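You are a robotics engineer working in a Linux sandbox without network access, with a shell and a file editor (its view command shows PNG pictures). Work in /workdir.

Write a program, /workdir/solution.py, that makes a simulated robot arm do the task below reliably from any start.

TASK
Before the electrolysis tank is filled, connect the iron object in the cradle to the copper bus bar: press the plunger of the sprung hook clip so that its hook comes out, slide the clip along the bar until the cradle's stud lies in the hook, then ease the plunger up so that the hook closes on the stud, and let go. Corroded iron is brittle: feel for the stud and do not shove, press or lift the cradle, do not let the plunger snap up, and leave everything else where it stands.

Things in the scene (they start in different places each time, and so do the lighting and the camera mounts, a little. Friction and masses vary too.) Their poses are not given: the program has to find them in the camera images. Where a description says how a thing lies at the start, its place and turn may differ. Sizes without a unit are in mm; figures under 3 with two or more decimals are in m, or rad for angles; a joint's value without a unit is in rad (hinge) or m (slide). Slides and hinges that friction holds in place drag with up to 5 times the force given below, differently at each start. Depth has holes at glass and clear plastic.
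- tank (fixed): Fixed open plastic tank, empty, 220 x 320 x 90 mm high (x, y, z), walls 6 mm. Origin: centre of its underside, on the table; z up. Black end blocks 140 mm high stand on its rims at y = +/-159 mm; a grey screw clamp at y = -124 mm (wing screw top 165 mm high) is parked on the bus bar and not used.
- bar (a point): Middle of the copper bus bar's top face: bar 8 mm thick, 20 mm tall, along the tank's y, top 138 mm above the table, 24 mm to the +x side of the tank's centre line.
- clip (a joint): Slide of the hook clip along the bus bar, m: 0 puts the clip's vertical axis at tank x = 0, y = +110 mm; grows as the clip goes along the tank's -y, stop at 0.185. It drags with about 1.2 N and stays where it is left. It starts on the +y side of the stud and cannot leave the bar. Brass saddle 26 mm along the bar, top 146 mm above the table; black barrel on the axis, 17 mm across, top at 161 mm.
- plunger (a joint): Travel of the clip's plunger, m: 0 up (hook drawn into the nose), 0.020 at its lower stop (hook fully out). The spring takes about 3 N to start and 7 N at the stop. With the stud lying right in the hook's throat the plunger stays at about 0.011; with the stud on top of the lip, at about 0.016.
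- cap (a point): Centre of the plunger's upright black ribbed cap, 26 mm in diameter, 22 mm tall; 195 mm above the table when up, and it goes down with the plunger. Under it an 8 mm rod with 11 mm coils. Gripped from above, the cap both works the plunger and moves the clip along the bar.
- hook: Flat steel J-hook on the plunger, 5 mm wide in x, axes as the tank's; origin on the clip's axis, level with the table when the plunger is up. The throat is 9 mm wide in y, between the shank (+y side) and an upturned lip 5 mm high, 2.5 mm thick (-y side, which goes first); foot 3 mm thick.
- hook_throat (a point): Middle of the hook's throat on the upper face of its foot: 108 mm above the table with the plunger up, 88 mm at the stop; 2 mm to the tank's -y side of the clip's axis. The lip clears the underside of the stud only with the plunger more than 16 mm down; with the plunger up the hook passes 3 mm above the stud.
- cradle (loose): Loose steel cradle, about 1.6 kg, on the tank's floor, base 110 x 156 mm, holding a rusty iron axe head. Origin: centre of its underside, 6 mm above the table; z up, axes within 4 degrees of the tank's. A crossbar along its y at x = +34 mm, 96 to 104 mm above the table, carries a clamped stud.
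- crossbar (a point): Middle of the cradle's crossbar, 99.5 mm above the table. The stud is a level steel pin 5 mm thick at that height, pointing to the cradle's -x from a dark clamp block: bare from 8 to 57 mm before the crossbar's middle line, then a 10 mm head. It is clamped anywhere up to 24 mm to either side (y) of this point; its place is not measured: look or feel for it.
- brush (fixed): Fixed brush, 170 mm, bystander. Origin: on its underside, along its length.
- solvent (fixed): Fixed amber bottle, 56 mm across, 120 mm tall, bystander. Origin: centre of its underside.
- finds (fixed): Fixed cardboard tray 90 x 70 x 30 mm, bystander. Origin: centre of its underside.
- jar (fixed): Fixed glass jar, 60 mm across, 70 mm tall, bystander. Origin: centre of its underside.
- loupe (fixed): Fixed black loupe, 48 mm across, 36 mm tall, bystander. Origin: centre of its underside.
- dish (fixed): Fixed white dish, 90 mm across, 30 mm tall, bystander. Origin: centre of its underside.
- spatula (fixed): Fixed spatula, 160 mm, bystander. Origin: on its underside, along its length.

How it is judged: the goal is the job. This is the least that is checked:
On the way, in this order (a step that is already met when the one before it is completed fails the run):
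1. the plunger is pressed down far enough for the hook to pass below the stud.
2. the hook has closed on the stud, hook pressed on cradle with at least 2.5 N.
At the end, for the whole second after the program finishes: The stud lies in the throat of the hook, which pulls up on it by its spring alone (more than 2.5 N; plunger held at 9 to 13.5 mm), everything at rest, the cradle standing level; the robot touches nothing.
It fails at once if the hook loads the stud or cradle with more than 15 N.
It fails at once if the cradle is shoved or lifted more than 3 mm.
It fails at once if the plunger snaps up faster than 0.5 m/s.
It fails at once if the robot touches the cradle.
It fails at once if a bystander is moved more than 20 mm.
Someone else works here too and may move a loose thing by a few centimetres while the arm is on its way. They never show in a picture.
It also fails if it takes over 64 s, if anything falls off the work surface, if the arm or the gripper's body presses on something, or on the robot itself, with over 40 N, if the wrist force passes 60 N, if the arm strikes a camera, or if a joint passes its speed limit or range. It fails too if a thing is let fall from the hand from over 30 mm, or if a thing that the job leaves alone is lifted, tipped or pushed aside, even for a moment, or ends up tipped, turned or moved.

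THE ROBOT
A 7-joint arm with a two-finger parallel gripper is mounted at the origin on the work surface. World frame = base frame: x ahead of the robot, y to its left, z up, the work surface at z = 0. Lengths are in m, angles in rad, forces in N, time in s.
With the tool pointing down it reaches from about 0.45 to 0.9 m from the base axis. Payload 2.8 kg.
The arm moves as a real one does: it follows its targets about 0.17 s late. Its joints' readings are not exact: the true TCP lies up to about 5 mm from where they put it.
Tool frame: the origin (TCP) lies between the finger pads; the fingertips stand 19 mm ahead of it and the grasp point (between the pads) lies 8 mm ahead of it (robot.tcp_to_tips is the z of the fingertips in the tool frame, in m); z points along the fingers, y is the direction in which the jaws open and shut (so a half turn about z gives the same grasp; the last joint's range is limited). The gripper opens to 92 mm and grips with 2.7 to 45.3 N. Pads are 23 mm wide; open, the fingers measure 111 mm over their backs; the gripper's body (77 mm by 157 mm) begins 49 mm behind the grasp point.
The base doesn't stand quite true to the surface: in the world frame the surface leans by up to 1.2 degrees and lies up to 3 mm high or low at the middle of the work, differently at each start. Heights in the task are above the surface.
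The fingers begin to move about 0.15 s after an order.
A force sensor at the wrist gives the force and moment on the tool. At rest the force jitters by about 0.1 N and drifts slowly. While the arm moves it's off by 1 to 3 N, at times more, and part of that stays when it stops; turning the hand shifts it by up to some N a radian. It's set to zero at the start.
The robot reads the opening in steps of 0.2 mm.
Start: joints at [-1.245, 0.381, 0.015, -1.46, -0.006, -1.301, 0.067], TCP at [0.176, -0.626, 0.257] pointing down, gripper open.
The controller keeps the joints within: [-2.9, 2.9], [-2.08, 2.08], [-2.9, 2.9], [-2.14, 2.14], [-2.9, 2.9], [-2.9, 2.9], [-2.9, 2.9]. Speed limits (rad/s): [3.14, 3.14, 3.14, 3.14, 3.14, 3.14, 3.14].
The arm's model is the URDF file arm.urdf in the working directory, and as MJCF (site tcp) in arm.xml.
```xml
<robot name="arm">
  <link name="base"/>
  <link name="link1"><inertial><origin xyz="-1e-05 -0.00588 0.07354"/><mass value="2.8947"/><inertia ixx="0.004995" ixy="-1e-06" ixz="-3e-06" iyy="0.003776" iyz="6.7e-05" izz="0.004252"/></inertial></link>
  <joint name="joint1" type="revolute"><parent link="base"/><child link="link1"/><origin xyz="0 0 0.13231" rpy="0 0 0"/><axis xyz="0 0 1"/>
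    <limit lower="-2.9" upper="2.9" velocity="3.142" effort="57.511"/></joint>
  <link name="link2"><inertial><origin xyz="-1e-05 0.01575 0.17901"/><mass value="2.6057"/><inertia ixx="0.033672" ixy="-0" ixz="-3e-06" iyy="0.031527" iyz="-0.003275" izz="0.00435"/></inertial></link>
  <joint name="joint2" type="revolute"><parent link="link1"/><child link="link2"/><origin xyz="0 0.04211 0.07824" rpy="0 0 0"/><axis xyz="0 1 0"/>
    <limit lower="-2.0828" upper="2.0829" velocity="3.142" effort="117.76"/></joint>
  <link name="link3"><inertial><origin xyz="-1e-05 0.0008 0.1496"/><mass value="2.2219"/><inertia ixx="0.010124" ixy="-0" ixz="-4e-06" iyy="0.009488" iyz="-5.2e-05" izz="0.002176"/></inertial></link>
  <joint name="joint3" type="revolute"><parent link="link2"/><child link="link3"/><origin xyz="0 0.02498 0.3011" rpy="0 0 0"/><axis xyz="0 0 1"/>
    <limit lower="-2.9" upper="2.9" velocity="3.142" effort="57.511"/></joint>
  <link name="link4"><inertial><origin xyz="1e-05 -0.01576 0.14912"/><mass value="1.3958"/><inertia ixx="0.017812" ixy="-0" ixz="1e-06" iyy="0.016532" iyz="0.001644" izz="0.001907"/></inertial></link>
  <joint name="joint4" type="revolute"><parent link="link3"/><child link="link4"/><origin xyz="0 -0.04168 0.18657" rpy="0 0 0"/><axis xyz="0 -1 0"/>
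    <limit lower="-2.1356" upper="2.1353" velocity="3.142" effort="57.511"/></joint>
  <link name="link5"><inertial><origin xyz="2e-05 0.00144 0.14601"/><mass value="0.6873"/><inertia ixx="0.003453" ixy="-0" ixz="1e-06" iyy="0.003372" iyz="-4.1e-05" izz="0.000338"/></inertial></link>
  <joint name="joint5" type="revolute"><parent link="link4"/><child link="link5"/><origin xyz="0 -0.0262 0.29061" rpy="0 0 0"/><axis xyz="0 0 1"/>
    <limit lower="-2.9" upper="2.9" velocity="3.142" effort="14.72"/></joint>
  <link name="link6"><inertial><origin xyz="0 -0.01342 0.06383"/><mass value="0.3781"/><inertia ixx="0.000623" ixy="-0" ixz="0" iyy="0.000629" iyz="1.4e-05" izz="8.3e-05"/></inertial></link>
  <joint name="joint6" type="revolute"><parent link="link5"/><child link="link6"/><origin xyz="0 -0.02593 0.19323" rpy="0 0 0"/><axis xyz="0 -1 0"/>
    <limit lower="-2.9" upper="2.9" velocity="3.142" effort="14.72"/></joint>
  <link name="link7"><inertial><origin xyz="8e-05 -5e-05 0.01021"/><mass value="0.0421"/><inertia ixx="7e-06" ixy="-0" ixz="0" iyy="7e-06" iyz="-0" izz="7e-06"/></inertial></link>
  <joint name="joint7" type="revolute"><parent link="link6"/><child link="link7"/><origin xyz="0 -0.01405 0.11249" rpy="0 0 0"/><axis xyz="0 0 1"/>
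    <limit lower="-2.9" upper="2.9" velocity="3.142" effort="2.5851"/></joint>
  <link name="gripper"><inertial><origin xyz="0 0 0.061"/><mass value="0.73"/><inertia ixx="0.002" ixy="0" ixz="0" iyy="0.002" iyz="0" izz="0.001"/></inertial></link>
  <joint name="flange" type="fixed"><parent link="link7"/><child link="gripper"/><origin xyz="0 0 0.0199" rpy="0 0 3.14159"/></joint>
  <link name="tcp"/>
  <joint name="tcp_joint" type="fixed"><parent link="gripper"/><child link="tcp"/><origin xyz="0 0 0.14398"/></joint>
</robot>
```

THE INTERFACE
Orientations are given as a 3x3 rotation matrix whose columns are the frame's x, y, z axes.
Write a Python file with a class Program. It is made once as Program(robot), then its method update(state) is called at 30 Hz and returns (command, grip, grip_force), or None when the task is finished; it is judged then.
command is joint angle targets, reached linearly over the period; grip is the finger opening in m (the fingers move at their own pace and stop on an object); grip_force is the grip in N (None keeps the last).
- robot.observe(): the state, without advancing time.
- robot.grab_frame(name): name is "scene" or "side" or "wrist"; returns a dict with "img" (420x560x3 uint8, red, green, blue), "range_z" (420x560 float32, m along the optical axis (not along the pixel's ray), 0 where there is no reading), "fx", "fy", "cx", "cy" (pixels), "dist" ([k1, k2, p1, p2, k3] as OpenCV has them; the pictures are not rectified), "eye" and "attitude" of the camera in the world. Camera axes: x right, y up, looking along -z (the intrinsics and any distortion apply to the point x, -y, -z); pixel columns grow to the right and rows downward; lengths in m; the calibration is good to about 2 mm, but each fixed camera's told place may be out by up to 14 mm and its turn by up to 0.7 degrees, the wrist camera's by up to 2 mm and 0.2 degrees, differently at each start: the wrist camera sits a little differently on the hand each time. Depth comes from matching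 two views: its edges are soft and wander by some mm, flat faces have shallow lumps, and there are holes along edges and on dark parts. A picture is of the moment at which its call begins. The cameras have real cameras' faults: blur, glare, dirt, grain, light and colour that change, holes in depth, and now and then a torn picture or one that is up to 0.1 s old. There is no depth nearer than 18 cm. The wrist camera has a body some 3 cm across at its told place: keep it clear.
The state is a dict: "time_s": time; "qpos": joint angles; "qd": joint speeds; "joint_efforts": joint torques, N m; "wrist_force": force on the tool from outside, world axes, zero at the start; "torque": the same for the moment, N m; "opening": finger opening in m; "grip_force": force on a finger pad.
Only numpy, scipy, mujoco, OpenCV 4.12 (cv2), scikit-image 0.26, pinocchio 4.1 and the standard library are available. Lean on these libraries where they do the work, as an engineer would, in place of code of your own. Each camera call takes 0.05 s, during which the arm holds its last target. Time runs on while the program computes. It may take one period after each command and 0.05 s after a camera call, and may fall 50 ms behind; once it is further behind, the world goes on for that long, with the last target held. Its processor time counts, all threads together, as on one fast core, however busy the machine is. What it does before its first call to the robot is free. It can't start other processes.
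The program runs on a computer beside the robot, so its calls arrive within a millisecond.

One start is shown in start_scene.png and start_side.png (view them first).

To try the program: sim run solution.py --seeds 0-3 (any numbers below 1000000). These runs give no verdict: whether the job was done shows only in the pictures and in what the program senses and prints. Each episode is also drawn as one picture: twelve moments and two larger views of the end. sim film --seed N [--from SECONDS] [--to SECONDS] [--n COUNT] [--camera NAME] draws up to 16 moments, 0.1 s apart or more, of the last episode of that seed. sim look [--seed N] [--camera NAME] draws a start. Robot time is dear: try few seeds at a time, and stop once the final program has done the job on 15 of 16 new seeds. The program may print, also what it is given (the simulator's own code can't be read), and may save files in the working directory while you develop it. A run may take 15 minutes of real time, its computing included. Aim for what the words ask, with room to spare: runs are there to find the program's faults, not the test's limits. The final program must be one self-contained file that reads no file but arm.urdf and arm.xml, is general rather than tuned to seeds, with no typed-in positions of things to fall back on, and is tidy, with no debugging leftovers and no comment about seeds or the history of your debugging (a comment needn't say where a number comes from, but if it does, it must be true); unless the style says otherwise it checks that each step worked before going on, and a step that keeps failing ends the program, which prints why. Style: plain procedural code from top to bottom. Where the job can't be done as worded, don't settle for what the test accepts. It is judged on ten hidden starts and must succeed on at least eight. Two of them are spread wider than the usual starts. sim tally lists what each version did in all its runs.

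View /workdir/start_scene.png

View /workdir/start_side.png

```bash
cd /workdir; ls -la; cat arm.xml; sim --help; nproc
```

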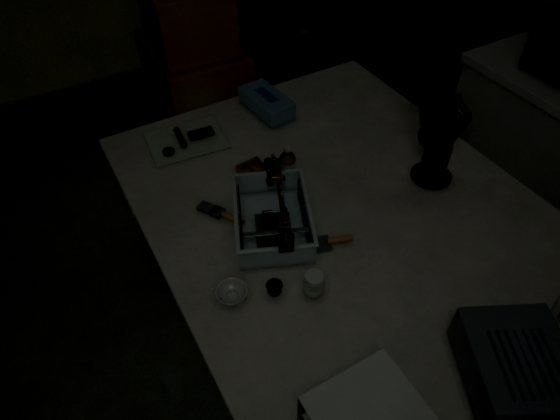

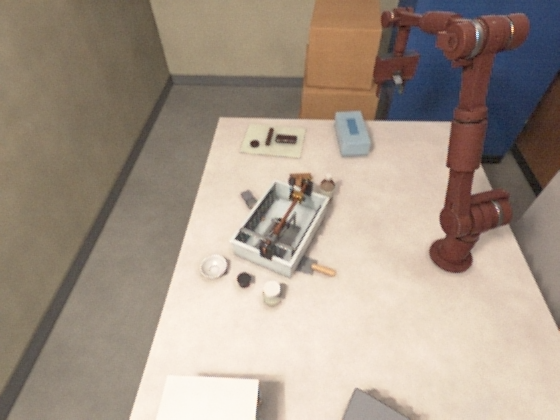

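```text
total 480
drwxr-xr-x  3 agent agent   4096 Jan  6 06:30 .
drwxr-xr-x 23 root  root    4096 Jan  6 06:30 ..
-rw-r--r--  1 agent agent   3458 Jan  1  1970 arm.urdf
-rw-r--r--  1 agent agent   2398 Jan  1  1970 arm.xml
drwxr-xr-x  2 agent agent   4096 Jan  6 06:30 pics
-rw-r--r--  1 agent agent 175090 Jan  1  1970 start_scene.png
-rw-r--r--  1 agent agent 294242 Jan  1  1970 start_side.png
<mujoco model="arm">
  <compiler angle="radian" eulerseq="XYZ"/>
  <worldbody>
    <body name="link1" pos="0 0 0.13231" euler="0 0 0">
      <joint name="joint1" axis="0 0 1" range="-2.9 2.9" armature="0.302"/>
      <inertial pos="-1e-05 -0.00588 0.07354" mass="2.8947" fullinertia="0.004995 0.003776 0.004252 -1e-06 -3e-06 6.7e-05"/>
      <body name="link2" pos="0 0.04211 0.07824" euler="0 0 0">
        <joint name="joint2" axis="0 1 0" range="-2.0828 2.0829" armature="0.604"/>
        <inertial pos="-1e-05 0.01575 0.17901" mass="2.6057" fullinertia="0.033672 0.031527 0.00435 -0 -3e-06 -0.003275"/>
        <body name="link3" pos="0 0.02498 0.3011" euler="0 0 0">
          <joint name="joint3" axis="0 0 1" range="-2.9 2.9" armature="0.146"/>
          <inertial pos="-1e-05 0.0008 0.1496" mass="2.2219" fullinertia="0.010124 0.009488 0.002176 -0 -4e-06 -5.2e-05"/>
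          <body name="link4" pos="0 -0.04168 0.18657" euler="0 0 0">
            <joint name="joint4" axis="0 -1 0" range="-2.1356 2.1353" armature="0.16"/>
            <inertial pos="1e-05 -0.01576 0.14912" mass="1.3958" fullinertia="0.017812 0.016532 0.001907 -0 1e-06 0.001644"/>
            <body name="link5" pos="0 -0.0262 0.29061" euler="0 0 0">
              <joint name="joint5" axis="0 0 1" range="-2.9 2.9" armature="0.024"/>
              <inertial pos="2e-05 0.00144 0.14601" mass="0.6873" fullinertia="0.003453 0.003372 0.000338 -0 1e-06 -4.1e-05"/>
              <body name="link6" pos="0 -0.02593 0.19323" euler="0 0 0">
                <joint name="joint6" axis="0 -1 0" range="-2.9 2.9" armature="0.0235"/>
                <inertial pos="0 -0.01342 0.06383" mass="0.3781" fullinertia="0.000623 0.000629 8.3e-05 -0 0 1.4e-05"/>
                <body name="link7" pos="0 -0.01405 0.11249" euler="0 0 0">
                  <joint name="joint7" axis="0 0 1" range="-2.9 2.9" armature="0.00266"/>
                  <inertial pos="8e-05 -5e-05 0.01021" mass="0.0421" fullinertia="7e-06 7e-06 7e-06 -0 0 -0"/>
                  <body name="gripper" pos="0 0 0.0199" euler="0 0 3.14159">
                    <inertial pos="0 0 0.061" mass="0.73" diaginertia="0.002 0.002 0.001"/>
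                    <site name="tcp" pos="0 0 0.14398"/>
                  </body>
                </body>
              </body>
            </body>
          </body>
        </body>
      </body>
    </body>
  </worldbody>
</mujoco>usage: sim [-h] {run,look,film,tally} ...

positional arguments:
  {run,look,film,tally}

options:
  -h, --help            show this help message and exit
4
```

```bash
cd /workdir; sim run --help; sim look --help; sim film --help; mkdir -p dev; cat > dev/probe0.py <<'E'
import numpy as np, pickle, time
class Program:
    def __init__(s, robot):
        s.r=robot
        st=robot.observe()
        fr={n:robot.grab_frame(n) for n in ("scene","side","wrist")}
        print(st, [a for a in dir(robot) if not a.startswith('_')], robot.tcp_to_tips)
        for n,f in fr.items(): print(n,{k:v for k,v in f.items() if k not in('img','range_z')})
        pickle.dump((st,fr),open('/workdir/dev/p0_%d.pkl'%time.time_ns(),'wb'))
    def update(s,st): return None
E
sim run dev/probe0.py --seeds 0-5; ls dev pics
```

```text
usage: sim run [-h] [--seeds SEEDS] [--film] program

positional arguments:
  program

options:
  -h, --help     show this help message and exit
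  --seeds SEEDS
  --film
usage: sim look [-h] [--seed SEED] [--camera CAMERA]

options:
  -h, --help       show this help message and exit
  --seed SEED
  --camera CAMERA
usage: sim film [-h] [--seed SEED] [--from START] [--to STOP] [--n N]
                [--camera CAMERA]

options:
  -h, --help       show this help message and exit
  --seed SEED
  --from START
  --to STOP
  --n N
  --camera CAMERA
seed 0: ran (1.45 s)
  peaks (forces smoothed over 0.04 s; joint_speed as a share of its limit): {'wrist_N': 0.21, 'joint_speed': 0.0}
  printed:
    {'time_s': 0.0, 'qpos': array([-1.24278469,  0.38367081,  0.01779659, -1.46256067, -0.00588566,
           -1.30090061,  0.06833568]), 'qd': array([-0.00229437, -0.00150933, -0.00126872,  0.00046142,  0.00242842,
            0.0041984 ,  0.00101559]), 'joint_efforts': array([-1.73056250e-01, -2.06771099e+01, -9.87089776e-01,  9.81052448e+00,
           -8.25052782e-01, -2.67030605e-01,  1.12551834e-02]), 'wrist_force': array([0., 0., 0.]), 'torque': array([-0.00310961, -0.00201141, -0.00467734]), 'grip_force': 0.0, 'opening': 0.09167399999999999} ['PlanningError', 'grab_frame', 'observe', 'tcp_to_tips'] 0.019
    scene {'fx': 470.0675, 'fy': 470.0675, 'cx': 279.5, 'cy': 209.5, 'dist': array([0., 0., 0., 0., 0.]), 'eye': array([1.02703402, 0.80193056, 1.12101455]), 'attitude': array([[-0.87859207, -0.33741206,  0.33797791],
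           [ 0.47718704, -0.6486824 ,  0.59287745],
           [ 0.01919633,  0.68217611,  0.73093588]])}
    side {'fx': 349.5625, 'fy': 349.5625, 'cx': 280.90000000000003, 'cy': 217.375, 'dist': array([0.0338, 0.    , 0.    , 0.    , 0.    ]), 'eye': array([0.55017346, 0.71581901, 0.999365  ]), 'attitude': array([[-0.99682991,  0.07155533, -0.03478457],
           [-0.07712402, -0.76163771,  0.64339715],
           [ 0.01954526,  0.64404025,  0.76474188]])}
    wrist {'fx': 402.78875, 'fy': 402.70125, 'cx': 281.285, 'cy': 206.9975, 'dist': array([ 0.00702, -0.04722, -0.00076,  0.00081,  0.03211]), 'eye': array([ 0.22097342, -0.69599468,  0.37860006]), 'attitude': array([[-9.61490995e-01,  2.61887760e-01,  8.33658704e-02],
           [-2.74835673e-01, -9.15473307e-01, -2.93894499e-01],
           [-6.48143112e-04, -3.05488829e-01,  9.52195440e-01]])}
seed 1: ran (1.45 s)
  peaks (forces smoothed over 0.04 s; joint_speed as a share of its limit): {'wrist_N': 0.2, 'joint_speed': 0.0}
  printed:
    {'time_s': 0.0, 'qpos': array([-1.24645521,  0.38372192,  0.01758592, -1.46267101, -0.00311036,
           -1.30078617,  0.06743359]), 'qd': array([-0.00145593, -0.00124162,  0.00318819,  0.00282612,  0.00163234,
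            0.00214053,  0.0010589 ]), 'joint_efforts': array([ 3.39898985e-01, -2.08248389e+01, -7.05505910e-01,  9.84758154e+00,
           -5.05423405e-01, -2.94788781e-01,  1.21899770e-02]), 'wrist_force': array([0., 0., 0.]), 'torque': array([ 0.00461565, -0.01056038,  0.0031244 ]), 'grip_force': 0.0, 'opening': 0.09167399999999999} ['PlanningError', 'grab_frame', 'observe', 'tcp_to_tips'] 0.019
    scene {'fx': 470.0675, 'fy': 470.0675, 'cx': 279.5, 'cy': 209.5, 'dist': array([0., 0., 0., 0., 0.]), 'eye': array([1.05042048, 0.79644133, 1.05476573]), 'attitude': array([[-0.87235959, -0.33842818,  0.35278196],
           [ 0.48846205, -0.63269876,  0.60091356],
           [ 0.01983863,  0.69653331,  0.71725015]])}
    side {'fx': 349.5625, 'fy': 349.5625, 'cx': 280.90000000000003, 'cy': 217.375, 'dist': array([0.0338, 0.    , 0.    , 0.    , 0.    ]), 'eye': array([0.56624547, 0.74149643, 1.00340602]), 'attitude': array([[-0.9993043 ,  0.03182971, -0.01943687],
           [-0.03680763, -0.75773108,  0.65152806],
           [ 0.00601003,  0.65179022,  0.7583755 ]])}
    wrist {'fx': 402.78875, 'fy': 402.70125, 'cx': 281.285, 'cy': 206.9975, 'dist': array([ 0.00702, -0.04722, -0.00076,  0.00081,  0.03211]), 'eye': array([ 0.218671  , -0.69664627,  0.37849372]), 'attitude': array([[-0.96251675,  0.25917656,  0.07993132],
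           [-0.27120274, -0.91616822, -0.29510144],
           [-0.00325284, -0.30571767,  0.95211665]])}
seed 2: ran (1.45 s)
  peaks (forces smoothed over 0.04 s; joint_speed as a share of its limit): {'wrist_N': 0.13, 'joint_speed': 0.0}
  printed:
    {'time_s': 0.0, 'qpos': array([-1.24261326,  0.38092886,  0.01772282, -1.46252447, -0.00313235,
           -1.30072725,  0.06820151]), 'qd': array([ 0.0036826 ,  0.00047632,  0.00388923, -0.00152198,  0.0087204 ,
            0.00160716,  0.00094762]), 'joint_efforts': array([-2.45744675e-01, -2.46571438e+01, -1.11039873e+00,  9.81456007e+00,
           -5.37292063e-01, -2.78810328e-01, -6.98557183e-04]), 'wrist_force': array([0., 0., 0.]), 'torque': array([ 0.00116243,  0.0060645 , -0.00330295]), 'grip_force': 0.0, 'opening': 0.09167399999999999} ['PlanningError', 'grab_frame', 'observe', 'tcp_to_tips'] 0.019
    scene {'fx': 470.0675, 'fy': 470.0675, 'cx': 279.5, 'cy': 209.5, 'dist': array([0., 0., 0., 0., 0.]), 'eye': array([1.03952741, 0.81178692, 1.0997393 ]), 'attitude': array([[-0.87101771, -0.36380782,  0.3301091 ],
           [ 0.49111819, -0.62921668,  0.60240294],
           [-0.01144875,  0.68682621,  0.7267315 ]])}
    side {'fx': 349.5625, 'fy': 349.5625, 'cx': 280.90000000000003, 'cy': 217.375, 'dist': array([0.0338, 0.    , 0.    , 0.    , 0.    ]), 'eye': array([0.54448269, 0.73493797, 1.03679304]), 'attitude': array([[-0.99627194,  0.06126577, -0.06073493],
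           [-0.08593104, -0.76695856,  0.635917  ],
           [-0.00762123,  0.63876527,  0.76936392]])}
    wrist {'fx': 402.78875, 'fy': 402.70125, 'cx': 281.285, 'cy': 206.9975, 'dist': array([ 0.00702, -0.04722, -0.00076,  0.00081,  0.03211]), 'eye': array([ 0.22115591, -0.69541929,  0.38058729]), 'attitude': array([[-0.96166403,  0.26232081,  0.07993807],
           [-0.27420906, -0.91619351, -0.29223081],
           [-0.00341949, -0.3029476 ,  0.95300108]])}
seed 3: ran (1.45 s)
  peaks (forces smoothed over 0.04 s; joint_speed as a share of its limit): {'wrist_N': 0.24, 'joint_speed': 0.0}
  printed:
    {'time_s': 0.0, 'qpos': array([-1.24254532,  0.38091908,  0.01773016, -1.45998153, -0.00581521,
           -1.29829293,  0.06910124]), 'qd': array([ 2.33878169e-03,  1.04265116e-03,  1.29234883e-03, -1.30566891e-03,
            2.37146728e-03, -1.05479049e-03, -6.23045927e-05]), 'joint_efforts': array([-6.82856587e-01, -2.49906944e+01, -1.33517891e+00,  1.20465978e+01,
           -8.45177531e-01, -8.89095684e-03,  1.02787090e-02]), 'wrist_force': array([0., 0., 0.]), 'torque': array([-0.00307191, -0.00427051, -0.00653036]), 'grip_force': 0.0, 'opening': 0.09167399999999999} ['PlanningError', 'grab_frame', 'observe', 'tcp_to_tips'] 0.019
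    scene {'fx': 470.0675, 'fy': 470.0675, 'cx': 279.5, 'cy': 209.5, 'dist': array([0., 0., 0., 0., 0.]), 'eye': array([1.02347172, 0.80702507, 1.10039895]), 'attitude': array([[-0.87524647, -0.36508241,  0.31726716],
           [ 0.48313866, -0.62896101,  0.60908544],
           [-0.02281771,  0.68638392,  0.72688133]])}
    side {'fx': 349.5625, 'fy': 349.5625, 'cx': 280.90000000000003, 'cy': 217.375, 'dist': array([0.0338, 0.    , 0.    , 0.    , 0.    ]), 'eye': array([0.50947379, 0.75270307, 0.99379121]), 'attitude': array([[-0.99750004,  0.04037486, -0.05799605],
           [-0.06900759, -0.73330003,  0.67639413],
           [-0.01521918,  0.67870534,  0.73425298]])}
    wrist {'fx': 402.78875, 'fy': 402.70125, 'cx': 281.285, 'cy': 206.9975, 'dist': array([ 0.00702, -0.04722, -0.00076,  0.00081,  0.03211]), 'eye': array([ 0.22129263, -0.69658871,  0.38226404]), 'attitude': array([[-0.9616564 ,  0.26213589,  0.08063336],
           [-0.27425458, -0.91788301, -0.28683654],
           [-0.00117816, -0.29795227,  0.95458004]])}
seed 4: ran (1.45 s)
  peaks (forces smoothed over 0.04 s; joint_speed as a share of its limit): {'wrist_N': 0.17, 'joint_speed': 0.0}
  printed:
    {'time_s': 0.0, 'qpos': array([-1.24644468,  0.383728  ,  0.01762027, -1.46259442, -0.00575307,
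           -1.30082365,  0.06767261]), 'qd': array([-1.43716009e-04, -2.18586737e-03, -9.11720235e-04,  1.40063809e-03,
            1.74238948e-03,  1.21866796e-05, -7.29354342e-04]), 'joint_efforts': array([ 2.65183668e-01, -2.09203832e+01, -7.81989133e-01,  9.81765415e+00,
           -8.54662595e-01, -2.90346168e-01, -1.44649414e-03]), 'wrist_force': array([0., 0., 0.]), 'torque': array([ 0.0121296 , -0.00871198,  0.0130258 ]), 'grip_force': 0.0, 'opening': 0.09167399999999999} ['PlanningError', 'grab_frame', 'observe', 'tcp_to_tips'] 0.019
    scene {'fx': 470.0675, 'fy': 470.0675, 'cx': 279.5, 'cy': 209.5, 'dist': array([0., 0., 0., 0., 0.]), 'eye': array([1.05476975, 0.83984394, 1.09012374]), 'attitude': array([[-0.86502703, -0.34816533,  0.36126049],
           [ 0.50168134, -0.60974847,  0.61361441],
           [ 0.00663877,  0.71203069,  0.70211696]])}
    side {'fx': 349.5625, 'fy': 349.5625, 'cx': 280.90000000000003, 'cy': 217.375, 'dist': array([0.0338, 0.    , 0.    , 0.    , 0.    ]), 'eye': array([0.57686816, 0.71409671, 1.01928851]), 'attitude': array([[-0.99965222,  0.02572039,  0.00582254],
           [-0.01593918, -0.76519265,  0.64360403],
           [ 0.02100911,  0.64328739,  0.76533649]])}
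    wrist {'fx': 402.78875, 'fy': 402.70125, 'cx': 281.285, 'cy': 206.9975, 'dist': array([ 0.00702, -0.04722, -0.00076,  0.00081,  0.03211]), 'eye': array([ 0.21836599, -0.69678401,  0.37855862]), 'attitude': array([[-9.62395139e-01,  2.58872144e-01,  8.23456716e-02],
           [-2.71652493e-01, -9.16306799e-01, -2.94256304e-01],
           [-7.20861608e-04, -3.05560244e-01,  9.52172473e-01]])}
seed 5: ran (1.45 s)
  peaks (forces smoothed over 0.04 s; joint_speed as a share of its limit): {'wrist_N': 0.23, 'joint_speed': 0.0}
  printed:
    {'time_s': 0.0, 'qpos': array([-1.24271699,  0.38366068,  0.01771227, -1.46260328, -0.00576236,
           -1.30291533,  0.06816856]), 'qd': array([-4.16458803e-03, -2.96038457e-03, -1.73027661e-03, -5.60820766e-05,
           -8.42730695e-04, -3.94557759e-03, -1.00898820e-03]), 'joint_efforts': array([-2.28654656e-01, -2.05470474e+01, -1.08312686e+00,  9.81170238e+00,
           -8.46154562e-01, -1.44028286e-01,  1.27578594e-02]), 'wrist_force': array([0., 0., 0.]), 'torque': array([-0.00102509,  0.00274384,  0.00439841]), 'grip_force': 0.0, 'opening': 0.09167399999999999} ['PlanningError', 'grab_frame', 'observe', 'tcp_to_tips'] 0.019
    scene {'fx': 470.0675, 'fy': 470.0675, 'cx': 279.5, 'cy': 209.5, 'dist': array([0., 0., 0., 0., 0.]), 'eye': array([1.03719286, 0.78833463, 1.10476872]), 'attitude': array([[-0.89480224, -0.30601589,  0.32508957],
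           [ 0.44564755, -0.65617925,  0.60895571],
           [ 0.02696691,  0.6897703 ,  0.72352589]])}
    side {'fx': 349.5625, 'fy': 349.5625, 'cx': 280.90000000000003, 'cy': 217.375, 'dist': array([0.0338, 0.    , 0.    , 0.    , 0.    ]), 'eye': array([0.52862746, 0.71877836, 1.02563042]), 'attitude': array([[-0.9984484 ,  0.0268467 , -0.04878572],
           [-0.05197414, -0.76375635,  0.64340883],
           [-0.019987  ,  0.64494612,  0.76396664]])}
    wrist {'fx': 402.78875, 'fy': 402.70125, 'cx': 281.285, 'cy': 206.9975, 'dist': array([ 0.00702, -0.04722, -0.00076,  0.00081,  0.03211]), 'eye': array([ 0.22079859, -0.69572022,  0.37846849]), 'attitude': array([[-9.61519891e-01,  2.61600003e-01,  8.39341325e-02],
           [-2.74734747e-01, -9.14918697e-01, -2.95710327e-01],
           [-5.64915245e-04, -3.07390984e-01,  9.51583136e-01]])}
6 run
dev:
p0_1799217056400591372.pkl
p0_1799217057283618257.pkl
p0_1799217057917156737.pkl
p0_1799217058214594814.pkl
p0_1799217066170767127.pkl
p0_1799217066407247398.pkl
probe0.py

pics:
```

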